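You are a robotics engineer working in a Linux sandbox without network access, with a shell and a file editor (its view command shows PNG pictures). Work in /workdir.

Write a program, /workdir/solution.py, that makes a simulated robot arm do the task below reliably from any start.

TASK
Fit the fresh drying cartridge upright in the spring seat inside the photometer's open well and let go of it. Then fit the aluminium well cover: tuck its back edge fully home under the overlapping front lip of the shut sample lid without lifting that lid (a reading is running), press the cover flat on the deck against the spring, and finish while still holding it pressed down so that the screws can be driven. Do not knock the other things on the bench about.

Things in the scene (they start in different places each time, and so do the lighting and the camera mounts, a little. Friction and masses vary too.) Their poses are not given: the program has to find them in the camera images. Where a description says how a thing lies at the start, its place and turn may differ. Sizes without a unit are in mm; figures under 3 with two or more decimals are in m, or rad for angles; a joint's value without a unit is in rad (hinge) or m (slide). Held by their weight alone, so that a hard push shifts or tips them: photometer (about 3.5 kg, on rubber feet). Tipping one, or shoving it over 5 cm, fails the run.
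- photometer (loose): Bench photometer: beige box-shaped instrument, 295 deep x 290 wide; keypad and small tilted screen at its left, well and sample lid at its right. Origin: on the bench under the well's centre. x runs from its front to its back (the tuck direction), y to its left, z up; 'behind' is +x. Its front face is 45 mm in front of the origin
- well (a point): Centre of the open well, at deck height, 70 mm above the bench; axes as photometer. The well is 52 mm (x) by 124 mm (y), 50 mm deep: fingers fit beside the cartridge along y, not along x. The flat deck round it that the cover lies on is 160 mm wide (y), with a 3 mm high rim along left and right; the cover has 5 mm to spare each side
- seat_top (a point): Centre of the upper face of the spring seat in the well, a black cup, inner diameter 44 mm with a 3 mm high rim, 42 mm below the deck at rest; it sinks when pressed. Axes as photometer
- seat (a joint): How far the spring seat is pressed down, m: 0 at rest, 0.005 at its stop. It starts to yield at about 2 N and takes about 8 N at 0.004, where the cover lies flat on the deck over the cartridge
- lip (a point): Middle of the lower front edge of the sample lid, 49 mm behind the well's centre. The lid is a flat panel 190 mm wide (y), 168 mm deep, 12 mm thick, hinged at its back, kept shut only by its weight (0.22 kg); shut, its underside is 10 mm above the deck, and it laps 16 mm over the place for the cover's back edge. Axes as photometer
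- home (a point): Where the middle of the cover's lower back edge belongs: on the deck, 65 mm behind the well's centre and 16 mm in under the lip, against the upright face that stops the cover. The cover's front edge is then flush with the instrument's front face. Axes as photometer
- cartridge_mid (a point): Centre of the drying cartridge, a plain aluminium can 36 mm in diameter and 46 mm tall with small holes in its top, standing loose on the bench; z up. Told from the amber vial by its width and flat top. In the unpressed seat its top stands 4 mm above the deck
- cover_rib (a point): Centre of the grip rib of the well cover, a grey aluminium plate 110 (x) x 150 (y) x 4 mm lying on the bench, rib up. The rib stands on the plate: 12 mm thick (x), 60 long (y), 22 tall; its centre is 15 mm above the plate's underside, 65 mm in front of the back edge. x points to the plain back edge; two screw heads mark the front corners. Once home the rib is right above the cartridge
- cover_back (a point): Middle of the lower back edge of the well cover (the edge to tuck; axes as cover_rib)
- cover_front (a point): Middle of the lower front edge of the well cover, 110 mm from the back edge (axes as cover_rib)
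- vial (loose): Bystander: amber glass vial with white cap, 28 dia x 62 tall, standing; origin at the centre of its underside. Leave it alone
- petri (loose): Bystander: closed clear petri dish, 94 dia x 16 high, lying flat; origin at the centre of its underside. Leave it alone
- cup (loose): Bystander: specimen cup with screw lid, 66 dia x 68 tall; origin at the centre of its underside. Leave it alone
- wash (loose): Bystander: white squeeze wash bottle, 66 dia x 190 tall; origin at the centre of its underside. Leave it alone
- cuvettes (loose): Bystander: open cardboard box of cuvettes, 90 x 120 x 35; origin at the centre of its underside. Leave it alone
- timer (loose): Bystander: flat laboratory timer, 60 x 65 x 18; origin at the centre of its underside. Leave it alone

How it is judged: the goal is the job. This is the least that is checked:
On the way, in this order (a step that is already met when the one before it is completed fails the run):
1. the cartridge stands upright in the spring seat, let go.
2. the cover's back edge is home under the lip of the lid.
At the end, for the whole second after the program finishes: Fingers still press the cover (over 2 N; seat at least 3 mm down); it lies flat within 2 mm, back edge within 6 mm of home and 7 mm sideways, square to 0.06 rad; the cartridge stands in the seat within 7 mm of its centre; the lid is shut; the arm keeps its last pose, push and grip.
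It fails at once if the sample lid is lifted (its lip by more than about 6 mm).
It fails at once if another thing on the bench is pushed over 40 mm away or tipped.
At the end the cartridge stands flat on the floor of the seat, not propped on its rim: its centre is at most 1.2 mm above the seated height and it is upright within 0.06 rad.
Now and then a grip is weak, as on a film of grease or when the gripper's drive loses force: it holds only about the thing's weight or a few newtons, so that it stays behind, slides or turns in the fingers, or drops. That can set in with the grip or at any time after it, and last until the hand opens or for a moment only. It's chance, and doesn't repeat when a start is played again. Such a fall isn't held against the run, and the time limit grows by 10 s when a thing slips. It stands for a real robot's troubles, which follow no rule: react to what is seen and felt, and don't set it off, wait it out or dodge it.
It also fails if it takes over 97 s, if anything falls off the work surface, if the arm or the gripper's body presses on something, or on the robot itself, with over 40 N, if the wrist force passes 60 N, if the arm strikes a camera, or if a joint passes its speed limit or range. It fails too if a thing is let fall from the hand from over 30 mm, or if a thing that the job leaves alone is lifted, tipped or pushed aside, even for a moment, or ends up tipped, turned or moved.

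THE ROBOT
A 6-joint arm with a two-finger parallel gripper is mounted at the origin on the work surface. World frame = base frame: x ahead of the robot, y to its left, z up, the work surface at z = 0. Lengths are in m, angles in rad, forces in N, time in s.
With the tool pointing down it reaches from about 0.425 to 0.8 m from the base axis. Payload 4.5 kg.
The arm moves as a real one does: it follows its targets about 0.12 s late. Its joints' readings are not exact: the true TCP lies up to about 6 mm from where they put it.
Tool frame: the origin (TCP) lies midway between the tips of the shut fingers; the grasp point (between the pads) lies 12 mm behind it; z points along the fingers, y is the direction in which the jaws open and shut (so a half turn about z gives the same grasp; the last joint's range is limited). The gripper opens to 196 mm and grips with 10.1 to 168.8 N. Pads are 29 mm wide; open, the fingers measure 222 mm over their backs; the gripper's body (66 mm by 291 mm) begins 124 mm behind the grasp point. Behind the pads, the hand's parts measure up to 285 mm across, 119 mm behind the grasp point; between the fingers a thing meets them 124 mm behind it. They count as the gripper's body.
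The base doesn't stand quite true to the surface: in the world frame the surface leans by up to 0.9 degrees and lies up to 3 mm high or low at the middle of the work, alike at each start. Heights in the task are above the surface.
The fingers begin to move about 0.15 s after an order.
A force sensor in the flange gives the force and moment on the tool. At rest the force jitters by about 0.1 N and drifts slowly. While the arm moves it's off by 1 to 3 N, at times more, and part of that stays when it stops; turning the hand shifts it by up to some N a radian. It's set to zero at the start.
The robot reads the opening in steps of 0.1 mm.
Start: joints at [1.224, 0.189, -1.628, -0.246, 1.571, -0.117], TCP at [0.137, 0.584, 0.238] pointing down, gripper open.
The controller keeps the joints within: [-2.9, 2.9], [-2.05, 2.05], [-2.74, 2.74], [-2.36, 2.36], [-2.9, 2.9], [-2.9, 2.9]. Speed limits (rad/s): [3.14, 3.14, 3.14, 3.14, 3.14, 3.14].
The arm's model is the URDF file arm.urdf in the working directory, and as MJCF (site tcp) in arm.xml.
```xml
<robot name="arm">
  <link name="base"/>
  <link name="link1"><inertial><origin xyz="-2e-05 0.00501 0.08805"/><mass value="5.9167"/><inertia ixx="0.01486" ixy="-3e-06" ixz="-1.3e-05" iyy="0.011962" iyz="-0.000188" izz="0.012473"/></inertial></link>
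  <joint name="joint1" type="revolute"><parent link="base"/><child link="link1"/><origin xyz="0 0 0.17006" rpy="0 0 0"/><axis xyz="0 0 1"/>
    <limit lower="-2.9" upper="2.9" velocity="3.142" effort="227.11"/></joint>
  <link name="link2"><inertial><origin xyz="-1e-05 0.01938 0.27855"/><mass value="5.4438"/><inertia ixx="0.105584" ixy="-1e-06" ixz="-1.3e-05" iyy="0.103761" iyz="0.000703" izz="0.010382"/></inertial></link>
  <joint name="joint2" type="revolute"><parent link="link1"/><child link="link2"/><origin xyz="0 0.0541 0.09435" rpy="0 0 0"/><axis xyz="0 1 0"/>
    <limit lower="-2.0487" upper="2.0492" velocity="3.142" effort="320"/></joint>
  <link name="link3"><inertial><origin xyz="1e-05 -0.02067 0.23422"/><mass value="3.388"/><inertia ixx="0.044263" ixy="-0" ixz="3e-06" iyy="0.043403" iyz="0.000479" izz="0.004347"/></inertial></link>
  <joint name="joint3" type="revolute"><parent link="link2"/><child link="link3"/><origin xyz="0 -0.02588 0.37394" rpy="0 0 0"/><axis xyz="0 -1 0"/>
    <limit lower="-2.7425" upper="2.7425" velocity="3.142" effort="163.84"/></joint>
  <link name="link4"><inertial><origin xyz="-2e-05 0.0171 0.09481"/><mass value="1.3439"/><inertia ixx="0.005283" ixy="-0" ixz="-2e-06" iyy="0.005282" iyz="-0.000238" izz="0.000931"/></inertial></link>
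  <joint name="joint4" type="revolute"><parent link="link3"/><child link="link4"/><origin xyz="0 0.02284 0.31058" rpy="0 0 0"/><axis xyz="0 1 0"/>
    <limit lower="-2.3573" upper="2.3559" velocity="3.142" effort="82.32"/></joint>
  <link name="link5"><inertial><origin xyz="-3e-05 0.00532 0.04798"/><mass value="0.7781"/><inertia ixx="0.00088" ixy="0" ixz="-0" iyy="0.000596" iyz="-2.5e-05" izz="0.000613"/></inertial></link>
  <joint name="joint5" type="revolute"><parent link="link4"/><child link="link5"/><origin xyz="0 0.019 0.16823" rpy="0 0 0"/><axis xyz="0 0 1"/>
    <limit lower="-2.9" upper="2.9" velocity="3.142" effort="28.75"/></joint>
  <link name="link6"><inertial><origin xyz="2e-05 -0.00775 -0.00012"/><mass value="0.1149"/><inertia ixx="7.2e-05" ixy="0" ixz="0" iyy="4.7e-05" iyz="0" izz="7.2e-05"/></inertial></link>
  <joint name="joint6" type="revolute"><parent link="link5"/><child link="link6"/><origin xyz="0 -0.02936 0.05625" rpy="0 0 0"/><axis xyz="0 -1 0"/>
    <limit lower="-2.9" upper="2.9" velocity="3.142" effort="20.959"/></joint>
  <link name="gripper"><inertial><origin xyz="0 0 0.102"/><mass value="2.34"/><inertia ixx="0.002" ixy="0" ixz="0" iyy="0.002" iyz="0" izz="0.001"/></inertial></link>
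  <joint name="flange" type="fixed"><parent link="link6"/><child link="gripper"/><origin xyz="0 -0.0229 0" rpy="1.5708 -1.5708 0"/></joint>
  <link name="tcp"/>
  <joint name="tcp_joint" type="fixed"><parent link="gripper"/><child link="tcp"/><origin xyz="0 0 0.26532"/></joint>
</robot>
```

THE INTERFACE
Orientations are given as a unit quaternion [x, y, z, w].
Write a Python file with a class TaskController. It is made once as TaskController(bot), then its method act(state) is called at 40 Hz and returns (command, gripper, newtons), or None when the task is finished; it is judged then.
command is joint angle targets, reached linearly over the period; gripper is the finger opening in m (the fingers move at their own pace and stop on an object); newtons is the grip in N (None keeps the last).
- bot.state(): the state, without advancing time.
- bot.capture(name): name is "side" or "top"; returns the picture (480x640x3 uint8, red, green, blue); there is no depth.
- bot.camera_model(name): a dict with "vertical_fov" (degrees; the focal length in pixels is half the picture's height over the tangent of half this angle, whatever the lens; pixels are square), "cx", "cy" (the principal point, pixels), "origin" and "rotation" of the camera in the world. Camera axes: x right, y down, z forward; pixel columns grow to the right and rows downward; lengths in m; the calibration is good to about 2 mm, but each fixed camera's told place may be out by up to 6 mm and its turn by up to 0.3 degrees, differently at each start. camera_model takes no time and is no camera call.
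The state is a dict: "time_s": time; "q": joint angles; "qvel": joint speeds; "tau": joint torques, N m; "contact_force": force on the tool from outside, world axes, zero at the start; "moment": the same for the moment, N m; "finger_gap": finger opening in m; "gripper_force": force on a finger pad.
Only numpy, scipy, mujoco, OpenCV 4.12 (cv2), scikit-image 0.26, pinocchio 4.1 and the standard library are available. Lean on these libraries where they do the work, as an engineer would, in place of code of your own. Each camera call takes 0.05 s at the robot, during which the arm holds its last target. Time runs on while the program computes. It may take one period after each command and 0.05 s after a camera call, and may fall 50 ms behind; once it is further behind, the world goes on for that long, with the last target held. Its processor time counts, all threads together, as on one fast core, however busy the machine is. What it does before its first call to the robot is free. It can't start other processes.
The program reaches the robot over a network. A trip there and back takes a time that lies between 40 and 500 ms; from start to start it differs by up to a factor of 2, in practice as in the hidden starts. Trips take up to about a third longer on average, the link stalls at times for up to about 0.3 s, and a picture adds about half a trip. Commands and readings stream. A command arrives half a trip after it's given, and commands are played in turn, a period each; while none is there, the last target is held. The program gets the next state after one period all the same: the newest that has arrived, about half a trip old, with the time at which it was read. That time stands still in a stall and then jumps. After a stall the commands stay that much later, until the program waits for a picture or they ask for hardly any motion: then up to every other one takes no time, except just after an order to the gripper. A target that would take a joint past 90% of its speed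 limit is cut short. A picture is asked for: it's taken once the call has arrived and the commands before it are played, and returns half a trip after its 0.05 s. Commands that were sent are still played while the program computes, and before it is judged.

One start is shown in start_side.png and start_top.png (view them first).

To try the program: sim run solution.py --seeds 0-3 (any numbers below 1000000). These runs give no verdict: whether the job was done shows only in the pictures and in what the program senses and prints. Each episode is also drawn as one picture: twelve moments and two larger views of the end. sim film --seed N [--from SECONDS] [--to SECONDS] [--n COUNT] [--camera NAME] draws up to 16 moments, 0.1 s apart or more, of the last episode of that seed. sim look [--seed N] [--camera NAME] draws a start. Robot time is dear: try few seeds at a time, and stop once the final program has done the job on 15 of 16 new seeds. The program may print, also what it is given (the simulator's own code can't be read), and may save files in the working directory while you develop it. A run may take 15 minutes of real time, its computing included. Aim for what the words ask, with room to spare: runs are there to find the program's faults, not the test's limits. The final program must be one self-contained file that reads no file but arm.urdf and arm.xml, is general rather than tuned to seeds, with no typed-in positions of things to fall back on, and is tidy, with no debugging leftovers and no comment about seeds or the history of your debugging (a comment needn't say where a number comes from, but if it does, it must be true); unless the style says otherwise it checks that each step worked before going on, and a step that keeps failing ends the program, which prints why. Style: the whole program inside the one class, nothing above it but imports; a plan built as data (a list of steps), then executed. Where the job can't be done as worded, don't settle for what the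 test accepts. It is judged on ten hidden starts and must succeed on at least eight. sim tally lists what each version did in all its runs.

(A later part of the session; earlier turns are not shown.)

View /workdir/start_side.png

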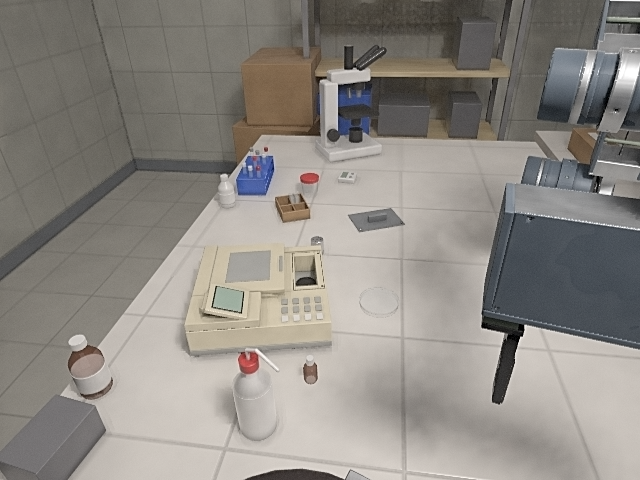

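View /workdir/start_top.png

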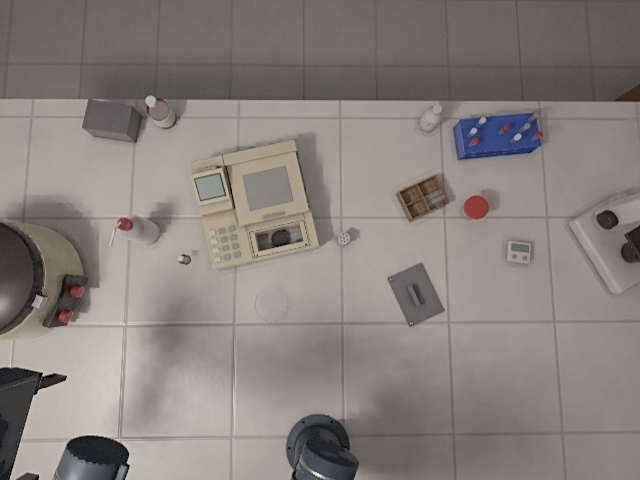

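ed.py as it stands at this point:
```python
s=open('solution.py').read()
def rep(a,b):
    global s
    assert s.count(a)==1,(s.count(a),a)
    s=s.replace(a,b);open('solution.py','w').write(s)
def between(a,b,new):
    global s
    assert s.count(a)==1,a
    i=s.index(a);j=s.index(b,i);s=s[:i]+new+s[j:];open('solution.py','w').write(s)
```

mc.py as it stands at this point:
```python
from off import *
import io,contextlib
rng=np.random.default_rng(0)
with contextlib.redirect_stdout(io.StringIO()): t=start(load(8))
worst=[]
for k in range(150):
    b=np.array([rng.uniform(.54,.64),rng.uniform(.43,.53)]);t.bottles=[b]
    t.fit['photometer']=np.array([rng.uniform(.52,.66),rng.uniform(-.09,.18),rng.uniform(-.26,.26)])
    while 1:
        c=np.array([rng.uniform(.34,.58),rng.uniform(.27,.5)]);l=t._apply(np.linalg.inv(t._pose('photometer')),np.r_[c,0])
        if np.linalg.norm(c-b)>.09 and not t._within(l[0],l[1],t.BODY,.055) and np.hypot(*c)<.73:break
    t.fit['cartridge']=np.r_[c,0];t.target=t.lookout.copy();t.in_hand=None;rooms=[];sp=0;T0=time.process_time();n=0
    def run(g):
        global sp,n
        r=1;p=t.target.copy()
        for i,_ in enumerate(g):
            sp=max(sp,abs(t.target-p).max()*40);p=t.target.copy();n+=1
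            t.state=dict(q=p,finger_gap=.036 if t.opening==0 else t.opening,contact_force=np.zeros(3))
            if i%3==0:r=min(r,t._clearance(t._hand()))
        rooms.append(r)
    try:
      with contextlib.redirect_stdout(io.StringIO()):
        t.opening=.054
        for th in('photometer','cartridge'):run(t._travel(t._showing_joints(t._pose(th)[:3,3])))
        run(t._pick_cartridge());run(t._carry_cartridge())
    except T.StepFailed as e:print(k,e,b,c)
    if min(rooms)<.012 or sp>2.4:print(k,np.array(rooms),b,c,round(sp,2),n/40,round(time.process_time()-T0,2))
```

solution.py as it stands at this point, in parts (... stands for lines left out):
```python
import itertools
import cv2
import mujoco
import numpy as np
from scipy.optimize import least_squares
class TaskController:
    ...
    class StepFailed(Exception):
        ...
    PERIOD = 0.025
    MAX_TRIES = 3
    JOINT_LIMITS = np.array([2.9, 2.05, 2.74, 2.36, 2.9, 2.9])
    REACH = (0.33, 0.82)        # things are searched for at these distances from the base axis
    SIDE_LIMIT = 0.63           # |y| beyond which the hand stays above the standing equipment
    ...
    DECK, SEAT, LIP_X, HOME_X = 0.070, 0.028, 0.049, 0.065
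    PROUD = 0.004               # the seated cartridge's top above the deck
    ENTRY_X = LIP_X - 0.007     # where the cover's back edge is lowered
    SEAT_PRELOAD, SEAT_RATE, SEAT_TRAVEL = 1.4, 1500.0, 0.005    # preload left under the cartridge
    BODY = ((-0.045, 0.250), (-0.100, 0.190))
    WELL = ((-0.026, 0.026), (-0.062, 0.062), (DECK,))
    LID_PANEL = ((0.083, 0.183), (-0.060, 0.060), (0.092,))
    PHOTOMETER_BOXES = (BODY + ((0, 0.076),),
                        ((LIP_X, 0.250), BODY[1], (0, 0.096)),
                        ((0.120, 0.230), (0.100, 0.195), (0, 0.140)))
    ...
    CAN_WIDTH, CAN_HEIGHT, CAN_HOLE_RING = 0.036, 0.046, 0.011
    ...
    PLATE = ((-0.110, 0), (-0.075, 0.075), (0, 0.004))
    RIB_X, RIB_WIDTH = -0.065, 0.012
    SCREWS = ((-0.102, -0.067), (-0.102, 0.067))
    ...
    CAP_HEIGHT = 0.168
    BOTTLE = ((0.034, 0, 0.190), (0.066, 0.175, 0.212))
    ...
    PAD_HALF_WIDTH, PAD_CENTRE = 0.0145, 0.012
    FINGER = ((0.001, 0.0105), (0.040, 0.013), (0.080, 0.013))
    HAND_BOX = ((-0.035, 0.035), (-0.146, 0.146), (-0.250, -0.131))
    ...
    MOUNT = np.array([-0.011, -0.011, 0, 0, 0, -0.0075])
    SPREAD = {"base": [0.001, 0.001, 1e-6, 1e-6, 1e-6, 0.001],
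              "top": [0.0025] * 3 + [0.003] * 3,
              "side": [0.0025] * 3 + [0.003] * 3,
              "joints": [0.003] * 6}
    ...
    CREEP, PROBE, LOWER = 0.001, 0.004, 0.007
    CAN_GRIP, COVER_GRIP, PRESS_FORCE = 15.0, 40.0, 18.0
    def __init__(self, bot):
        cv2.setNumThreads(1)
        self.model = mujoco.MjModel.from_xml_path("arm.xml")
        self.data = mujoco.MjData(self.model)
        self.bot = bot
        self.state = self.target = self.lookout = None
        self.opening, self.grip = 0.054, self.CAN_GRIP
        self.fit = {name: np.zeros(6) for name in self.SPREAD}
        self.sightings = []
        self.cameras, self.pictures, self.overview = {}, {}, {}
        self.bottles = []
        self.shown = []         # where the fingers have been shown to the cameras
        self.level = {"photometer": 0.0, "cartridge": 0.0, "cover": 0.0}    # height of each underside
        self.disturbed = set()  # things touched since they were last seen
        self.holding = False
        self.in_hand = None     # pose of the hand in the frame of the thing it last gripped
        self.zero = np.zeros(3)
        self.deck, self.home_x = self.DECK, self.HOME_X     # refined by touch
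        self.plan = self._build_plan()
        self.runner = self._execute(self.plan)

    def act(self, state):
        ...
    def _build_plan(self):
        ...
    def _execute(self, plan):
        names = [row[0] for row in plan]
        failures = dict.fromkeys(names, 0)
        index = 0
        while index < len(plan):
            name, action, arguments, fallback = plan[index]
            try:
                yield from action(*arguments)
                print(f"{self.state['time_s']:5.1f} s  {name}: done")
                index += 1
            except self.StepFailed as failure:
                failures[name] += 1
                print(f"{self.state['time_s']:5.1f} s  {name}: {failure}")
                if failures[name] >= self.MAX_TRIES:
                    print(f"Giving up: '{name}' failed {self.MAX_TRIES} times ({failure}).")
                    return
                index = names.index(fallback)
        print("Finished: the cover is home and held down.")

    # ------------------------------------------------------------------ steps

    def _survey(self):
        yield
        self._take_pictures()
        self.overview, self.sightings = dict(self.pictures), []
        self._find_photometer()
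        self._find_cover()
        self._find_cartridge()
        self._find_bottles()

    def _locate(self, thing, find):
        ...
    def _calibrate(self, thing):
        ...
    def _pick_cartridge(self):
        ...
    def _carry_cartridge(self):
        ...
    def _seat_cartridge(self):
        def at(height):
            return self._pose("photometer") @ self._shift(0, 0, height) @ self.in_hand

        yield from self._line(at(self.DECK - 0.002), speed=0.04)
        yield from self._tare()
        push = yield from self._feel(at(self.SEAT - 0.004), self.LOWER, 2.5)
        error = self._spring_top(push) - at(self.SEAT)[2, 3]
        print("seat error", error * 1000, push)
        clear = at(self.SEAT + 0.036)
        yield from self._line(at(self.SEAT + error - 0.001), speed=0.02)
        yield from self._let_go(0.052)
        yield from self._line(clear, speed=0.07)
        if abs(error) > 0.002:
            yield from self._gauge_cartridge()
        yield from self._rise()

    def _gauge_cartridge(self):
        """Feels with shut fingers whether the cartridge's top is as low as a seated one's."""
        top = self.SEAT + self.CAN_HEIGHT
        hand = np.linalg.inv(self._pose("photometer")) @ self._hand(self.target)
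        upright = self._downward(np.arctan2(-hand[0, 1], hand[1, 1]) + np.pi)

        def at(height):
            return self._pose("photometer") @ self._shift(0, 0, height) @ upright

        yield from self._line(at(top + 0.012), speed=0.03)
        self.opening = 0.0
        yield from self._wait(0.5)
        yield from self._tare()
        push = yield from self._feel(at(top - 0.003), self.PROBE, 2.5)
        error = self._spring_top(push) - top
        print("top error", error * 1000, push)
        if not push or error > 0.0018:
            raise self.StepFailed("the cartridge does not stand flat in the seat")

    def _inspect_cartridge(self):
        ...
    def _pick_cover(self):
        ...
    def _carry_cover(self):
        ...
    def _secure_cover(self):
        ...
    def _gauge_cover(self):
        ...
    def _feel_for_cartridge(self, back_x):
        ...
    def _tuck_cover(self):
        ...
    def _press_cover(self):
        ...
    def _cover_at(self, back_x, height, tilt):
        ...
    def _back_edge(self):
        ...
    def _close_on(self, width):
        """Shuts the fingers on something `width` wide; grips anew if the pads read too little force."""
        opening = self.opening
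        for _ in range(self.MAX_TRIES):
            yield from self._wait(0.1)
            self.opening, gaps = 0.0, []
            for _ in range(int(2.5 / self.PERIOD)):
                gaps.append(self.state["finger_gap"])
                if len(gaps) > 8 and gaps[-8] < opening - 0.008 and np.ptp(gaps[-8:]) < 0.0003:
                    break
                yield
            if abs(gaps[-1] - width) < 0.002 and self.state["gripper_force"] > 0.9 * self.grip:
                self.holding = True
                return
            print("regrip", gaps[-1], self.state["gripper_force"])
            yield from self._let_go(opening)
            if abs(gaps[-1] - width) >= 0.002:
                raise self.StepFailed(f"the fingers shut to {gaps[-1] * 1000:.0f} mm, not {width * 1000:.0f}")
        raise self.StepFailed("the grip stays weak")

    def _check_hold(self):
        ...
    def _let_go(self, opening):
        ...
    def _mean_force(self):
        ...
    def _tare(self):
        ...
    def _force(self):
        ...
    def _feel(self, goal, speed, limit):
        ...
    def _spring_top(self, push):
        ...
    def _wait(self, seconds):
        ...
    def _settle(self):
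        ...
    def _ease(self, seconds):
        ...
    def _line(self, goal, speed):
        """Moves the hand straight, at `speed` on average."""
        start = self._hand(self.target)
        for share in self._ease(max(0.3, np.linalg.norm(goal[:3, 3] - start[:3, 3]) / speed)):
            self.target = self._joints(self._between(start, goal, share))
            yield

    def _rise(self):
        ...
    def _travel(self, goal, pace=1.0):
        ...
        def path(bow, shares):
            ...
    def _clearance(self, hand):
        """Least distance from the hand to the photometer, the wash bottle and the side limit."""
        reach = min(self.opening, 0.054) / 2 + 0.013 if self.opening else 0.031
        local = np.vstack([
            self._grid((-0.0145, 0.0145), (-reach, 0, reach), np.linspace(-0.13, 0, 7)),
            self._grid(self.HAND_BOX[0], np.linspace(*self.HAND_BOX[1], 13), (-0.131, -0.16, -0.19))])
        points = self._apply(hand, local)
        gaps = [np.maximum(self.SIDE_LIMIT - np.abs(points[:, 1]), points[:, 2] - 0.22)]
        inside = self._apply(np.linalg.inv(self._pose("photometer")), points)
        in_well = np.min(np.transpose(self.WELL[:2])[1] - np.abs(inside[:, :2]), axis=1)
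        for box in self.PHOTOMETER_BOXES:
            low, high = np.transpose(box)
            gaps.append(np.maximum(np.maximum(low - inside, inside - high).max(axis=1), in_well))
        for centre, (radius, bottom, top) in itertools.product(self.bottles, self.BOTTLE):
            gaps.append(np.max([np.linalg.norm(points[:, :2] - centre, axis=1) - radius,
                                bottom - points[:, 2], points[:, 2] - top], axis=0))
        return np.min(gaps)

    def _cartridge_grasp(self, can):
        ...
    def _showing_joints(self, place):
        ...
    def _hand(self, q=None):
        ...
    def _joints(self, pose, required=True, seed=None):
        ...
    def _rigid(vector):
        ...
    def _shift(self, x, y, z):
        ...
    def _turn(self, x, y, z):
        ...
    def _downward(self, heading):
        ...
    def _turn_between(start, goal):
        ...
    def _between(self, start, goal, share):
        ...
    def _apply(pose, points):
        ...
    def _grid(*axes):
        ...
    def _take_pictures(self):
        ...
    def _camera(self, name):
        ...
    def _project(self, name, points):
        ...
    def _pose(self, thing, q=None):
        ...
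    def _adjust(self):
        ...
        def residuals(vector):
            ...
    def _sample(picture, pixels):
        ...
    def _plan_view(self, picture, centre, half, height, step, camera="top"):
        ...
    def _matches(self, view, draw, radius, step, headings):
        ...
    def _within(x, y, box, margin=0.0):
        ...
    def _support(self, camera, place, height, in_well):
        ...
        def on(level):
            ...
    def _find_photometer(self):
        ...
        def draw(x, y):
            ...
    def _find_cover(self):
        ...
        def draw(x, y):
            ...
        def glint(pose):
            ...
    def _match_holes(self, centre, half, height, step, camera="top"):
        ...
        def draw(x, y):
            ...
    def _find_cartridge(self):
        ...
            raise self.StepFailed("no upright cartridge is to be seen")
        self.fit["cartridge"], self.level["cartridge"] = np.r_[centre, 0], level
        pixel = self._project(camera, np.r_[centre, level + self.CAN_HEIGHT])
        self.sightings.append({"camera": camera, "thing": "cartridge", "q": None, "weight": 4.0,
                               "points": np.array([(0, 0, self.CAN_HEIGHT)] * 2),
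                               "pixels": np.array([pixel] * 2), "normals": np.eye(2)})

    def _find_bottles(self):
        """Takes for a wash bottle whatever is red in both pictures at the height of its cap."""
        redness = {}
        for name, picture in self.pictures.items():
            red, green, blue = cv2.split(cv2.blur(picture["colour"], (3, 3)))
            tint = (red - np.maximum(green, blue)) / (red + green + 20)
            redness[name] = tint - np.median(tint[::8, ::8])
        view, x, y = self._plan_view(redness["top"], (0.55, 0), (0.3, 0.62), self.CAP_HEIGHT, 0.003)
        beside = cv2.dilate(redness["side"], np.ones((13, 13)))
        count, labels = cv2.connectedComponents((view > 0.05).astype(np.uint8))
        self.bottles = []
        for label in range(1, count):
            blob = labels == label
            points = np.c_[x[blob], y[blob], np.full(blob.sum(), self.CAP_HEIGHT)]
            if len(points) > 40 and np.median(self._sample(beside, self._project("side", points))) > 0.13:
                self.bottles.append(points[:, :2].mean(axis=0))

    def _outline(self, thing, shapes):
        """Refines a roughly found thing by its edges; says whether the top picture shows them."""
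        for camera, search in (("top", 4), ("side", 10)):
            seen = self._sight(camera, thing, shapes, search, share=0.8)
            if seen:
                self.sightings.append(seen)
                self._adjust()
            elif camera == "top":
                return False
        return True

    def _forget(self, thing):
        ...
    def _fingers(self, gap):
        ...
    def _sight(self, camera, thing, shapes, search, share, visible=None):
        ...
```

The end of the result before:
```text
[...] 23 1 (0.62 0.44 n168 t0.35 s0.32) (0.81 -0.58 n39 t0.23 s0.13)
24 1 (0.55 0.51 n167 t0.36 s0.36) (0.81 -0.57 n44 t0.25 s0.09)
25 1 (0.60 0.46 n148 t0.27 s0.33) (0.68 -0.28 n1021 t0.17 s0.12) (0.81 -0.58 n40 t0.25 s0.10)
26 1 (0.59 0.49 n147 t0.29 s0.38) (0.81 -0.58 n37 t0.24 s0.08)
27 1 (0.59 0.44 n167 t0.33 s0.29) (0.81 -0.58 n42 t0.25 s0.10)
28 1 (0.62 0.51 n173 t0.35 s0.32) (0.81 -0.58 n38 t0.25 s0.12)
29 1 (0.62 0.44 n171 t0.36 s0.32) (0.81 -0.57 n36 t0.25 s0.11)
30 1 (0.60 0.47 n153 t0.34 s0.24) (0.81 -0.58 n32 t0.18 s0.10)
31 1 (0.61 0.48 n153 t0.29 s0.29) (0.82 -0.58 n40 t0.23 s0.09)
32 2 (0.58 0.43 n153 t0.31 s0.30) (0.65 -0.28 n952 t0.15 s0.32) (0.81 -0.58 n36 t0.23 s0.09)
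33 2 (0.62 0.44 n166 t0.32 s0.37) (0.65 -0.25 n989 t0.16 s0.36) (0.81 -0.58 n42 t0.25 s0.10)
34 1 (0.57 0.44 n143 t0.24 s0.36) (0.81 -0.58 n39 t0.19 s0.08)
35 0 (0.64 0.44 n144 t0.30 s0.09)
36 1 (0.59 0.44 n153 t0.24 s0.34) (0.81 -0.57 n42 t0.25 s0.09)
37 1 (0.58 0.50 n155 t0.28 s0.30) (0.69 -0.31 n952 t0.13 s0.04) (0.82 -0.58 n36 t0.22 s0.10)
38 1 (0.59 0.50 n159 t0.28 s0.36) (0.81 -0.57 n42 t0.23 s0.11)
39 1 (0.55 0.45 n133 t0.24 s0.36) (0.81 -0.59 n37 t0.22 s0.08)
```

```bash
cd /workdir; python - <<'E'
from ed import *
import re,ed
between('''        count, labels = cv2.connectedComponents''','''    def _outline''','''        count, labels = cv2.connectedComponents((view > 0.04).astype(np.uint8))
        options = []
        for label in range(1, count):
            blob = labels == label
            points = np.c_[x[blob], y[blob], np.full(blob.sum(), self.CAP_HEIGHT)]
            if 60 < len(points) < 320:
                options.append((np.median(self._sample(beside, self._project("side", points))), points))
        if not options:
            raise self.StepFailed("the wash bottle was not found, so it cannot be avoided")
        self.bottle = max(options, key=lambda option: option[0])[1][:, :2].mean(axis=0)

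''')
rep('''    def _find_bottles(self):
        """Takes for a wash bottle whatever is red in both pictures at the height of its cap."""''','''    def _find_bottle(self):
        """Of the cap-sized red spots in the top picture, takes the one that is reddest from the side."""''')
rep("        self._find_bottles()","        self._find_bottle()")
rep("        self.bottles = []\n","        self.bottle = None\n")
rep("for centre, (radius, bottom, top) in itertools.product(self.bottles, self.BOTTLE):","for radius, bottom, top in self.BOTTLE:")
rep("points[:, :2] - centre, axis=1) - radius","points[:, :2] - self.bottle, axis=1) - radius")
rep('''        for share in self._ease(max(0.3, np.linalg.norm(goal[:3, 3] - start[:3, 3]) / speed)):''','''        distance, turn = np.linalg.norm(goal[:3, 3] - start[:3, 3]), np.linalg.norm(self._turn_between(start, goal))
        for share in self._ease(max(0.3, distance / speed, turn / 0.3)):''')
rep('''np.arctan2(-hand[0, 1], hand[1, 1]) + np.pi''','''np.arctan2(hand[0, 1], -hand[1, 1])''')
rep('''        print("Finished: the cover is home and held down.")''','''        x, _, z = self._back_edge()
        print(f"Finished: the cover is held down with {self._force()[2]:.0f} N, its back edge "
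              f"{(self.home_x - x) * 1000:.1f} mm from the stop and {(z - self.deck) * 1000:.1f} mm above the deck.")''')
rep('''            print("regrip", gaps[-1], self.state["gripper_force"])
            yield from self._let_go(opening)
            if abs(gaps[-1] - width) >= 0.002:
                raise self.StepFailed(f"the fingers shut to {gaps[-1] * 1000:.0f} mm, not {width * 1000:.0f}")
''','''            yield from self._let_go(opening)
            if abs(gaps[-1] - width) >= 0.002:
                raise self.StepFailed(f"the fingers shut to {gaps[-1] * 1000:.0f} mm, not {width * 1000:.0f}")
            self._report("the grip was weak; gripping again")
''')
rep('''print(f"{self.state['time_s']:5.1f} s  {name}: done")''','''self._report(f"{name}: done")''')
rep('''print(f"{self.state['time_s']:5.1f} s  {name}: {failure}")''','''self._report(f"{name}: {failure}")''')
rep('''    # ------------------------------------------------------------------ steps
''','''    def _report(self, message):
        print(f"{self.state['time_s']:5.1f} s  {message}")

    # ------------------------------------------------------------------ steps
''')
rep('''        if abs(error) > 0.002:
''','''        if abs(error) > 0.002:
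            self._report("the seat was not felt where expected; checking the cartridge's height")
''')
s=open('solution.py').read()
s=re.sub(r'\n +(if thing == "hand": )?print\("[^\n]*','',s)
open('solution.py','w').write(s)
E
sed -i 's/t.bottles=\[b\]/t.bottle=b/; s/t.in_hand=None/t.holding=False;t.shown=[]/; s/contact_force=np.zeros(3)/time_s=0,gripper_force=15,contact_force=np.zeros(3)/' mc.py; sed -i 's/t.bottles/t.bottle/' off.py; cat solution.py
```

```text
import itertools

import cv2
import mujoco
import numpy as np
from scipy.optimize import least_squares


class TaskController:
    """Seats the drying cartridge in the photometer, then tucks in and presses the well cover.

    Poses are 4x4 matrices in the bench frame (z = 0 on the bench top). The camera mounts, the
    joint offsets and the things' poses are fitted together to edges seen in the pictures. The
    fingers are among the things seen, which ties the cameras to the hand.
    """

    class StepFailed(Exception):
        """A step found that it did not work."""

    PERIOD = 0.025
    MAX_TRIES = 3
    JOINT_LIMITS = np.array([2.9, 2.05, 2.74, 2.36, 2.9, 2.9])
    REACH = (0.33, 0.82)        # things are searched for at these distances from the base axis
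    SIDE_LIMIT = 0.63           # |y| beyond which the hand stays above the standing equipment

    # Photometer, from the centre of the well.
    DECK, SEAT, LIP_X, HOME_X = 0.070, 0.028, 0.049, 0.065
    PROUD = 0.004               # the seated cartridge's top above the deck
    ENTRY_X = LIP_X - 0.007     # where the cover's back edge is lowered
    SEAT_PRELOAD, SEAT_RATE, SEAT_TRAVEL = 1.4, 1500.0, 0.005    # preload left under the cartridge
    BODY = ((-0.045, 0.250), (-0.100, 0.190))
    WELL = ((-0.026, 0.026), (-0.062, 0.062), (DECK,))
    LID_PANEL = ((0.083, 0.183), (-0.060, 0.060), (0.092,))
    PHOTOMETER_BOXES = (BODY + ((0, 0.076),),
                        ((LIP_X, 0.250), BODY[1], (0, 0.096)),
                        ((0.120, 0.230), (0.100, 0.195), (0, 0.140)))
    # Cartridge, from the centre of its underside.
    CAN_WIDTH, CAN_HEIGHT, CAN_HOLE_RING = 0.036, 0.046, 0.011
    # Cover, from the middle of its lower back edge.
    PLATE = ((-0.110, 0), (-0.075, 0.075), (0, 0.004))
    RIB_X, RIB_WIDTH = -0.065, 0.012
    SCREWS = ((-0.102, -0.067), (-0.102, 0.067))
    # Wash bottle: height of its cap, and (radius, bottom, top) of its body and its spout's sweep.
    CAP_HEIGHT = 0.168
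    BOTTLE = ((0.034, 0, 0.190), (0.066, 0.175, 0.212))
    # Hand, in the tool frame. A finger's visible profile is (distance behind the TCP, thickness).
    PAD_HALF_WIDTH, PAD_CENTRE = 0.0145, 0.012
    FINGER = ((0.001, 0.0105), (0.040, 0.013), (0.080, 0.013))
    HAND_BOX = ((-0.035, 0.035), (-0.146, 0.146), (-0.250, -0.131))

    # How the robot's base stands on the bench (turns in rad, then shifts in m), measured from the
    # tile joints in both cameras, and the expected size of each calibration error.
    MOUNT = np.array([-0.011, -0.011, 0, 0, 0, -0.0075])
    SPREAD = {"base": [0.001, 0.001, 1e-6, 1e-6, 1e-6, 0.001],
              "top": [0.0025] * 3 + [0.003] * 3,
              "side": [0.0025] * 3 + [0.003] * 3,
              "joints": [0.003] * 6}

    # Speeds in m/s. A contact is felt about 0.5 s late and a rigid one takes about 40 N/mm, so
    # rigid things are met at CREEP; only the spring seat may be met faster.
    CREEP, PROBE, LOWER = 0.001, 0.004, 0.007
    CAN_GRIP, COVER_GRIP, PRESS_FORCE = 15.0, 40.0, 18.0

    def __init__(self, bot):
        cv2.setNumThreads(1)
        self.model = mujoco.MjModel.from_xml_path("arm.xml")
        self.data = mujoco.MjData(self.model)
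        self.bot = bot
        self.state = self.target = self.lookout = None
        self.opening, self.grip = 0.054, self.CAN_GRIP
        self.fit = {name: np.zeros(6) for name in self.SPREAD}
        self.sightings = []
        self.cameras, self.pictures, self.overview = {}, {}, {}
        self.bottle = None
        self.shown = []         # where the fingers have been shown to the cameras
        self.level = {"photometer": 0.0, "cartridge": 0.0, "cover": 0.0}    # height of each underside
        self.disturbed = set()  # things touched since they were last seen
        self.holding = False
        self.in_hand = None     # pose of the hand in the frame of the thing it last gripped
        self.zero = np.zeros(3)
        self.deck, self.home_x = self.DECK, self.HOME_X     # refined by touch
        self.plan = self._build_plan()
        self.runner = self._execute(self.plan)

    def act(self, state):
        self.state = state
        if self.target is None:
            self.target = np.array(state["q"], float)
            self.lookout = self.target.copy()
        try:
            next(self.runner)
        except StopIteration:
            return None
        return self.target.copy(), self.opening, self.grip

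    # ------------------------------------------------------------------ the plan

    def _build_plan(self):
        """Rows of (name, action, its arguments, step to go back to if it fails)."""
        return [
            ("survey", self._survey, (), "survey"),
            ("calibrate at well", self._calibrate, ("photometer",), "calibrate at well"),
            ("calibrate at cartridge", self._calibrate, ("cartridge",), "calibrate at cartridge"),
            ("locate cartridge", self._locate, ("cartridge", self._find_cartridge), "locate cartridge"),
            ("pick cartridge", self._pick_cartridge, (), "locate cartridge"),
            ("carry cartridge", self._carry_cartridge, (), "locate cartridge"),
            ("seat cartridge", self._seat_cartridge, (), "locate cartridge"),
            ("calibrate at cover", self._calibrate, ("cover",), "calibrate at cover"),
            ("inspect cartridge", self._inspect_cartridge, (), "locate cartridge"),
            ("locate cover", self._locate, ("cover", self._find_cover), "locate cover"),
            ("pick cover", self._pick_cover, (), "locate cover"),
            ("carry cover", self._carry_cover, (), "locate cover"),
            ("secure cover", self._secure_cover, (), "locate cover"),
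            ("gauge cover", self._gauge_cover, (), "secure cover"),
            ("tuck cover", self._tuck_cover, (), "secure cover"),
            ("press cover", self._press_cover, (), "secure cover"),
        ]

    def _execute(self, plan):
        names = [row[0] for row in plan]
        failures = dict.fromkeys(names, 0)
        index = 0
        while index < len(plan):
            name, action, arguments, fallback = plan[index]
            try:
                yield from action(*arguments)
                self._report(f"{name}: done")
                index += 1
            except self.StepFailed as failure:
                failures[name] += 1
                self._report(f"{name}: {failure}")
                if failures[name] >= self.MAX_TRIES:
                    print(f"Giving up: '{name}' failed {self.MAX_TRIES} times ({failure}).")
                    return
                index = names.index(fallback)
        x, _, z = self._back_edge()
        print(f"Finished: the cover is held down with {self._force()[2]:.0f} N, its back edge "
              f"{(self.home_x - x) * 1000:.1f} mm from the stop and {(z - self.deck) * 1000:.1f} mm above the deck.")

    def _report(self, message):
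        print(f"{self.state['time_s']:5.1f} s  {message}")

    # ------------------------------------------------------------------ steps

    def _survey(self):
        yield
        self._take_pictures()
        self.overview, self.sightings = dict(self.pictures), []
        self._find_photometer()
        self._find_cover()
        self._find_cartridge()
        self._find_bottle()

    def _locate(self, thing, find):
        """Looks for a thing afresh, with the arm out of the way, if it may have moved."""
        if thing not in self.disturbed:
            return
        yield from self._rise()
        yield from self._travel(self.lookout)
        yield from self._wait(0.2)
        self._take_pictures()
        self._forget(thing)
        find()
        self.disturbed.remove(thing)

    def _calibrate(self, thing):
        """Shows the fingers to both cameras near a thing."""
        self.opening = 0.054
        yield from self._travel(self._showing_joints(self._pose(thing)[:3, 3]))
        yield from self._wait(0.25)
        self._take_pictures()
        gap = self.bot.state()["finger_gap"]
        seen = [self._sight(camera, "hand", self._fingers(gap), search=12, share=0.6,
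                            visible=lambda points: points[:, 2] > -0.045)
                for camera in self.cameras]
        if not all(seen):
            raise self.StepFailed("the fingers were not made out in both pictures")
        self.sightings += seen
        self._adjust()

    def _pick_cartridge(self):
        can = self._pose("cartridge")
        self.opening, self.grip = 0.054, self.CAN_GRIP
        grasp = self._cartridge_grasp(can)
        above = self._shift(0, 0, max(0.105 - can[2, 3], 0.04)) @ grasp
        yield from self._travel(self._joints(above))
        self.disturbed.add("cartridge")
        yield from self._line(grasp, speed=0.08)
        yield from self._close_on(self.CAN_WIDTH)
        self.in_hand = np.linalg.inv(can) @ grasp
        yield from self._line(above, speed=0.07)
        yield from self._wait(0.2)
        self._check_hold()

    def _carry_cartridge(self):
        """Brings the cartridge over the well, with the jaws along the well's length."""
        jaw_heading = np.arctan2(self.in_hand[1, 1], self.in_hand[0, 1])
        options = []
        for heading in (np.pi / 2, -np.pi / 2):
            turned = self._turn(0, 0, heading - jaw_heading) @ self.in_hand
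            q = self._joints(self._pose("photometer") @ self._shift(0, 0, 0.100) @ turned, False)
            if q is not None:
                options.append((np.abs(q - self.target).sum(), q, turned))
        if not options:
            raise self.StepFailed("the well is out of reach")
        _, q, self.in_hand = min(options, key=lambda option: option[0])
        yield from self._travel(q, pace=0.75)
        yield from self._settle()
        self._check_hold()

    def _seat_cartridge(self):
        def at(height):
            return self._pose("photometer") @ self._shift(0, 0, height) @ self.in_hand

        yield from self._line(at(self.DECK - 0.002), speed=0.04)
        yield from self._tare()
        push = yield from self._feel(at(self.SEAT - 0.004), self.LOWER, 2.5)
        error = self._spring_top(push) - at(self.SEAT)[2, 3]
        clear = at(self.SEAT + 0.036)
        yield from self._line(at(self.SEAT + error - 0.001), speed=0.02)
        yield from self._let_go(0.052)
        yield from self._line(clear, speed=0.07)
        if abs(error) > 0.002:
            self._report("the seat was not felt where expected; checking the cartridge's height")
            yield from self._gauge_cartridge()
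        yield from self._rise()

    def _gauge_cartridge(self):
        """Feels with shut fingers whether the cartridge's top is as low as a seated one's."""
        top = self.SEAT + self.CAN_HEIGHT
        hand = np.linalg.inv(self._pose("photometer")) @ self._hand(self.target)
        upright = self._downward(np.arctan2(hand[0, 1], -hand[1, 1]))

        def at(height):
            return self._pose("photometer") @ self._shift(0, 0, height) @ upright

        yield from self._line(at(top + 0.012), speed=0.03)
        self.opening = 0.0
        yield from self._wait(0.5)
        yield from self._tare()
        push = yield from self._feel(at(top - 0.003), self.PROBE, 2.5)
        error = self._spring_top(push) - top
        if not push or error > 0.0018:
            raise self.StepFailed("the cartridge does not stand flat in the seat")

    def _inspect_cartridge(self):
        yield
        well = self._pose("photometer")[:2, 3]
        score, centre = self._match_holes(well, (0.03, 0.03), self.SEAT + self.CAN_HEIGHT, 0.0005)
        if score < 0.45 or np.linalg.norm(centre - well) > 0.0045:
            raise self.StepFailed("the cartridge does not stand in the middle of the seat")

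    def _pick_cover(self):
        """Grips the rib with the fingertips on the plate, so that they can press it later."""
        cover, well = self._pose("cover"), self._pose("photometer")
        lift = self._shift(0, 0, max(0.102 - cover[2, 3], 0.03))
        options = []
        for heading in (np.pi / 2, -np.pi / 2):
            in_hand = self._shift(self.RIB_X, 0, self.PLATE[2][1]) @ self._downward(heading)
            pick = self._joints(lift @ cover @ in_hand, False)
            place = self._joints(well @ self._shift(self.HOME_X, 0, 0.1) @ in_hand, False)
            if pick is not None and place is not None:
                turning = abs(pick[5] - self.target[5]) + 2 * abs(place[5] - pick[5])
                options.append((turning, pick, in_hand))
        if not options:
            raise self.StepFailed("the cover is out of reach")
        _, q, in_hand = min(options, key=lambda option: option[0])
        grasp = cover @ in_hand
        self.opening, self.grip = 0.034, self.COVER_GRIP
        yield from self._travel(q)
        self.disturbed.add("cover")
        yield from self._line(self._shift(0, 0, 0.003) @ grasp, speed=0.08)
        yield from self._tare()
        if not (yield from self._feel(self._shift(0, 0, -0.005) @ grasp, self.CREEP, 2.5)):
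            raise self.StepFailed("the fingertips found no plate")
        yield from self._line(self._shift(0, 0, self._hand()[2, 3] - grasp[2, 3] + 0.0003) @ grasp, speed=0.01)
        yield from self._close_on(self.RIB_WIDTH)
        self.in_hand = in_hand
        yield from self._line(lift @ grasp, speed=0.07)
        yield from self._wait(0.2)
        self._check_hold()

    def _carry_cover(self):
        self.deck = self.DECK
        yield from self._travel(self._joints(self._cover_at(self.ENTRY_X, 0.032, 0)), pace=0.75)
        yield from self._wait(0.1)
        self._check_hold()
        yield from self._line(self._cover_at(self.ENTRY_X, self.PROUD + 0.020, 0), speed=0.03)

    def _secure_cover(self):
        """Grips the cover anew, by touch, if it has come to lie loose on the cartridge."""
        if self.holding:
            return
        back_x, _, height = self._back_edge()
        yield from self._let_go(0.034)
        yield from self._line(self._cover_at(back_x, height - self.deck + 0.004, 0), speed=0.02)
        error = yield from self._feel_for_cartridge(back_x)
        if error > 0.0025:
            raise self.StepFailed("the cover does not lie flat on the cartridge")
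        yield from self._close_on(self.RIB_WIDTH)

    def _gauge_cover(self):
        """Lowers the cover flat on to the sprung cartridge, short of the lip, to check its height."""
        yield from self._settle()
        back_x, _, level = self._back_edge()
        if back_x > self.ENTRY_X + 0.002:
            yield from self._line(self._cover_at(back_x, 0.0025, 0.08), speed=0.01)
            yield from self._line(self._cover_at(self.ENTRY_X, 0.0025, 0.15), speed=0.015)
        self.deck = self.DECK
        if level < self.DECK + self.PROUD + 0.004:
            yield from self._line(self._cover_at(self.ENTRY_X, self.PROUD + 0.004, 0), speed=0.02)
        error = yield from self._feel_for_cartridge(self.ENTRY_X)
        if error > 0.0025:
< truncated lines 314-634 >
...)
                rotation, pose = np.zeros(9), self._shift(*told["origin"])
                mujoco.mju_quat2Mat(rotation, np.roll(told["rotation"], 1))
                pose[:3, :3] = rotation.reshape(3, 3)
                focal = len(colour) / 2 / np.tan(np.radians(told["vertical_fov"]) / 2)
                self.cameras[name] = (pose, focal, np.array([told["cx"], told["cy"]]))

    def _camera(self, name):
        return self._rigid(self.MOUNT + self.fit["base"]) @ self.cameras[name][0] @ self._rigid(self.fit[name])

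    def _project(self, name, points):
        pose, (_, focal, centre) = self._camera(name), self.cameras[name]
        local = (points - pose[:3, 3]) @ pose[:3, :3]
        return centre + focal * local[..., :2] / local[..., 2:]

    def _pose(self, thing, q=None):
        if thing == "hand":
            return self._hand(q)
        x, y, heading = self.fit[thing]
        return self._rigid((0, 0, heading, x, y, self.level[thing]))

    def _adjust(self):
        """Fits the calibration and the things' poses to all sightings."""
        names = list(self.SPREAD) + sorted({s["thing"] for s in self.sightings} - {"hand"})
        cuts = np.cumsum([len(self.fit[name]) for name in names])[:-1]

        def residuals(vector):
            self.fit.update(zip(names, np.split(vector, cuts)))
            rows = [self.fit[name] / spread for name, spread in self.SPREAD.items()]
            for s in self.sightings:
                pixels = self._project(s["camera"], self._apply(self._pose(s["thing"], s["q"]), s["points"]))
                rows.append(((pixels - s["pixels"]) * s["normals"]).sum(axis=1) * s["weight"])
            return np.concatenate(rows)

        start = np.concatenate([self.fit[name] for name in names])
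        residuals(least_squares(residuals, start, method="lm", x_scale="jac", max_nfev=3 * len(start)).x)

    # ------------------------------------------------------------------ finding things

    @staticmethod
    def _sample(picture, pixels):
        pixels = np.asarray(pixels, np.float32)
        flat = pixels.reshape(len(pixels), -1, 2)
        values = cv2.remap(picture, flat, None, cv2.INTER_CUBIC, borderMode=cv2.BORDER_REPLICATE)
        return values.reshape(pixels.shape[:-1] + picture.shape[2:])

    def _plan_view(self, picture, centre, half, height, step, camera="top"):
        """A camera's picture redrawn on a level plane; returns it with its cells' x and y."""
        x, y = np.meshgrid(*[c + np.arange(-h, h + step / 2, step) for c, h in zip(centre, half)], indexing="ij")
        pixels = self._project(camera, np.dstack([x, y, np.full_like(x, height)]))
        return self._sample(picture, pixels), x, y

    def _matches(self, view, draw, radius, step, headings):
        """Peaks of normalised correlation with a turned pattern, best first: (score, x, y, heading).

        draw(x, y) gives the pattern's values, NaN where the picture does not matter.
        """
        picture, xs, ys = view
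        picture = picture - picture.mean()
        axis = np.arange(-round(radius / step), round(radius / step) + 1) * step
        u, v = np.meshgrid(axis, axis, indexing="ij")
        scores, last_mask = [], None
        for heading in headings:
            c, s = np.cos(heading), np.sin(heading)
            pattern = draw(c * u + s * v, c * v - s * u)
            mask = np.isfinite(pattern)
            if not np.array_equal(mask, last_mask):
                last_mask, window = mask, (mask / mask.sum()).astype(np.float32)
                variance = cv2.filter2D(picture ** 2, -1, window) - cv2.filter2D(picture, -1, window) ** 2
                spread = np.sqrt(np.maximum(variance, 0) + 0.015 ** 2)
            kernel = np.nan_to_num((pattern - np.nanmean(pattern)) / np.nanstd(pattern)) * window
            scores.append(cv2.filter2D(picture, -1, kernel.astype(np.float32)) / spread)
        distance = np.hypot(xs, ys)
        best = np.max(scores, axis=0) * ((distance > self.REACH[0]) & (distance < self.REACH[1]))
        while True:
            cell = np.unravel_index(best.argmax(), best.shape)
            yield best[cell], xs[cell], ys[cell], headings[np.argmax([score[cell] for score in scores])]
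            best[np.hypot(xs - xs[cell], ys - ys[cell]) < radius / 2] = -1

    @staticmethod
    def _within(x, y, box, margin=0.0):
        return ((x > box[0][0] - margin) & (x < box[0][1] + margin)
                & (y > box[1][0] - margin) & (y < box[1][1] + margin))

    def _support(self, camera, place, height, in_well):
        """For a thing whose top would be at `place` were it on the bench: its true place and the
        level that it rests on (`in_well` over the well, None on the lid, where it is left alone)."""
        eye = self._camera(camera)[:3, 3]

        def on(level):
            point = eye + (np.r_[place, height] - eye) * (eye[2] - level - height) / (eye[2] - height)
            return point[:2], self._apply(np.linalg.inv(self._pose("photometer")), point)[:2]

        if self._within(*on(in_well)[1], self.WELL):
            return on(in_well)[0], in_well
        point, local = on(self.DECK)
        if self._within(*local, self.BODY):
            return point, self.DECK if local[0] < self.LIP_X else None
        return on(0)[0], 0.0

    def _find_photometer(self):
        red, green, blue = cv2.split(self.pictures["top"]["colour"])
        beige = (red + green - 2 * blue) / (red + green + blue + 30)

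        def draw(x, y):
            casing = self._within(x, y, self.BODY) & ~self._within(x, y, self.WELL) & ~self._within(x, y, self.LID_PANEL)
            return np.where(self._within(x, y, self.BODY, 0.025), casing, np.nan)

        view = self._plan_view(cv2.blur(beige, (3, 3)), (0.62, 0), (0.36, 0.55), 0.08, 0.008)
        for _, x, y, heading in itertools.islice(self._matches(view, draw, 0.35, 0.008, np.arange(-15, 16) / 10), 3):
            close = self._plan_view(beige, (x, y), (0.35, 0.35), 0.08, 0.005)
            score, *pose = next(self._matches(close, draw, 0.35, 0.005, heading + np.linspace(-0.075, 0.075, 7)))
            self.fit["photometer"] = np.array(pose)
            if self._outline("photometer", [self._grid(*self.WELL), self._grid(*self.LID_PANEL)]):
                return
        raise self.StepFailed("the photometer was not found")

    def _find_cover(self):
        grey, colour = self.pictures["top"]["grey"], self.pictures["top"]["colour"]
        warm = np.maximum(grey + 2 * (colour[..., 0] - colour[..., 2]), 0)     # the plate is dark and cool
        half = (self.PLATE[0][1] - self.PLATE[0][0]) / 2
        patch = self._grid(np.linspace(-0.006, 0.006, 9), np.linspace(-0.006, 0.006, 9), (0.005,))

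        def draw(x, y):
            plate = self._within(x - half, y, self.PLATE)
            return np.where(self._within(x - half, y, self.PLATE, 0.014), ~plate, np.nan)

        def glint(pose):
            """How far the duller of the two screw heads stands out, were the cover at this pose."""
            self.fit["cover"] = pose
            spots = [self._sample(grey, self._project("top", self._apply(self._pose("cover"), patch + (x, y, 0))))
                     for x, y in self.SCREWS]
            return min(spot[20:61].max() - np.median(spot) for spot in spots)

        view = self._plan_view(np.log(cv2.blur(warm, (3, 3)) + 10), (0.5, 0), (0.3, 0.68), self.PLATE[2][1], 0.005)
        for _, x, y, heading in itertools.islice(self._matches(view, draw, 0.115, 0.005, np.arange(36) * np.pi / 36), 6):
            (x, y), level = self._support("top", (x, y), self.PLATE[2][1], self.SEAT + self.CAN_HEIGHT)
            if level is None:
                continue
            self.level["cover"] = level
            self.fit["cover"] = np.array([x + half * np.cos(heading), y + half * np.sin(heading), heading])
            if not self._outline("cover", [self._grid(*self.PLATE)]):
                continue
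            pose = self.fit["cover"]
            reverse = pose + (-2 * half * np.cos(pose[2]), -2 * half * np.sin(pose[2]), np.pi)
            (dull, _), (bright, pose) = sorted(((glint(end), end) for end in (pose, reverse)), key=lambda end: end[0])
            self._forget("cover")
            self.fit["cover"] = pose
            if bright > 1.5 * dull + 7 and self._outline("cover", [self._grid(*self.PLATE)]):
                return
        raise self.StepFailed("the cover was not found lying flat")

    def _match_holes(self, centre, half, height, step, camera="top"):
        """Finds the seven holes in the cartridge's top: (score, position)."""
        angles = np.arange(6) * np.pi / 3
        holes = np.vstack([(0, 0), self.CAN_HOLE_RING * np.c_[np.cos(angles), np.sin(angles)]])

        def draw(x, y):
            spots = sum(np.exp(-((x - a) ** 2 + (y - b) ** 2) / (2 * 0.0017 ** 2)) for a, b in holes)
            return np.where(np.hypot(x, y) < 0.0148, -spots, np.nan)

        view = self._plan_view(np.log(self.pictures[camera]["grey"] + 10), centre, half, height, step, camera)
        score, x, y, _ = next(self._matches(view, draw, 0.015, step, np.arange(6) * np.pi / 18))
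        return score, np.array([x, y])

    def _find_cartridge(self):
        """Finds the cartridge by its holes; the side camera stands in when it is hidden from above."""
        for camera in ("top", "side"):
            _, rough = self._match_holes((0.5, 0), (0.28, 0.6), self.CAN_HEIGHT, 0.0013, camera)
            rough, level = self._support(camera, rough, self.CAN_HEIGHT, self.SEAT)
            if level is None:
                continue
            score, centre = self._match_holes(rough, (0.02, 0.02), level + self.CAN_HEIGHT, 0.0004, camera)
            if score > 0.56:
                break
        else:
            raise self.StepFailed("no upright cartridge is to be seen")
        self.fit["cartridge"], self.level["cartridge"] = np.r_[centre, 0], level
        pixel = self._project(camera, np.r_[centre, level + self.CAN_HEIGHT])
        self.sightings.append({"camera": camera, "thing": "cartridge", "q": None, "weight": 4.0,
                               "points": np.array([(0, 0, self.CAN_HEIGHT)] * 2),
                               "pixels": np.array([pixel] * 2), "normals": np.eye(2)})

    def _find_bottle(self):
        """Of the cap-sized red spots in the top picture, takes the one that is reddest from the side."""
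        redness = {}
        for name, picture in self.pictures.items():
            red, green, blue = cv2.split(cv2.blur(picture["colour"], (3, 3)))
            tint = (red - np.maximum(green, blue)) / (red + green + 20)
            redness[name] = tint - np.median(tint[::8, ::8])
        view, x, y = self._plan_view(redness["top"], (0.55, 0), (0.3, 0.62), self.CAP_HEIGHT, 0.003)
        beside = cv2.dilate(redness["side"], np.ones((13, 13)))
        count, labels = cv2.connectedComponents((view > 0.04).astype(np.uint8))
        options = []
        for label in range(1, count):
            blob = labels == label
            points = np.c_[x[blob], y[blob], np.full(blob.sum(), self.CAP_HEIGHT)]
            if 60 < len(points) < 320:
                options.append((np.median(self._sample(beside, self._project("side", points))), points))
        if not options:
            raise self.StepFailed("the wash bottle was not found, so it cannot be avoided")
        self.bottle = max(options, key=lambda option: option[0])[1][:, :2].mean(axis=0)

    def _outline(self, thing, shapes):
        """Refines a roughly found thing by its edges; says whether the top picture shows them."""
        for camera, search in (("top", 4), ("side", 10)):
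            seen = self._sight(camera, thing, shapes, search, share=0.8)
            if seen:
                self.sightings.append(seen)
                self._adjust()
            elif camera == "top":
                return False
        return True

    def _forget(self, thing):
        self.sightings = [s for s in self.sightings if s["thing"] != thing]

    def _fingers(self, gap):
        return [np.array([(x, side * (gap / 2 + y), -back) for back, thickness in self.FINGER
                          for x in (-self.PAD_HALF_WIDTH, self.PAD_HALF_WIDTH) for y in (0, thickness)])
                for side in (-1, 1)]

    def _sight(self, camera, thing, shapes, search, share, visible=None):
        """Measures the outlines of dark convex shapes fixed to a thing; None if they are not there."""
        pose, grey = self._pose(thing, self.target), self.pictures[camera]["grey"]
        points, normals = [], []
        for corners in shapes:
            pixels = self._project(camera, self._apply(pose, corners))
            hull = cv2.convexHull(pixels.astype(np.float32), returnPoints=False).ravel()
            for a, b in zip(hull, np.roll(hull, -1)):
                side = pixels[b] - pixels[a]
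                length = np.linalg.norm(side)
                for along in np.linspace(1.2, length - 1.2, max(0, int(length - 1.4))):
                    points.append(corners[a] + (corners[b] - corners[a]) * along / length)
                    normals.append((side[1] / length, -side[0] / length))
        points, normals = np.array(points), np.array(normals)
        if visible:
            keep = visible(points)
            points, normals = points[keep], normals[keep]
        pixels = self._project(camera, self._apply(pose, points))

        shifts = self._grid(*[np.arange(-search, search + 1)] * 2)
        outer, inner = (self._sample(grey, shifts[:, None] + pixels + side * normals) for side in (1.3, -1.3))
        contrast = np.clip((outer - inner) / (outer + inner + 20), -0.05, 0.25)
        pixels = pixels + shifts[(contrast / np.sqrt(np.abs(contrast) + 0.02)).mean(axis=1).argmax()]

        # The outline may still shift, turn and swell; edges that do not go along are dropped.
        arm = (pixels - pixels.mean(axis=0)) / 20
        modes = np.c_[normals, arm[:, 0] * normals[:, 1] - arm[:, 1] * normals[:, 0], np.ones(len(arm))]
        amounts = np.zeros(4)
        for reach in (2.5, 1.5):
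            steps = (modes @ amounts)[:, None] + np.arange(-reach - 0.7, reach + 0.71, 0.1)
            profile = self._sample(grey, pixels[:, None] + steps[..., None] * normals[:, None])
            rise = profile[:, 14:] - profile[:, :-14]
            offsets = steps[np.arange(len(steps)), rise.argmax(axis=1) + 7]
            good = rise.max(axis=1) > 5
            if good.mean() < 0.5:
                return None
            amounts = least_squares(lambda a: modes[good] @ a - offsets[good], amounts,
                                    loss="cauchy", f_scale=reach / 5).x
        good &= np.abs(modes @ amounts - offsets) < 0.7
        if good.mean() < share:
            return None
        pixels = pixels + (offsets - amounts[3])[:, None] * normals
        return {"camera": camera, "thing": thing, "q": self.target.copy(), "points": points[good],
                "pixels": pixels[good], "normals": normals[good], "weight": 9 / np.sqrt(good.sum())}
```

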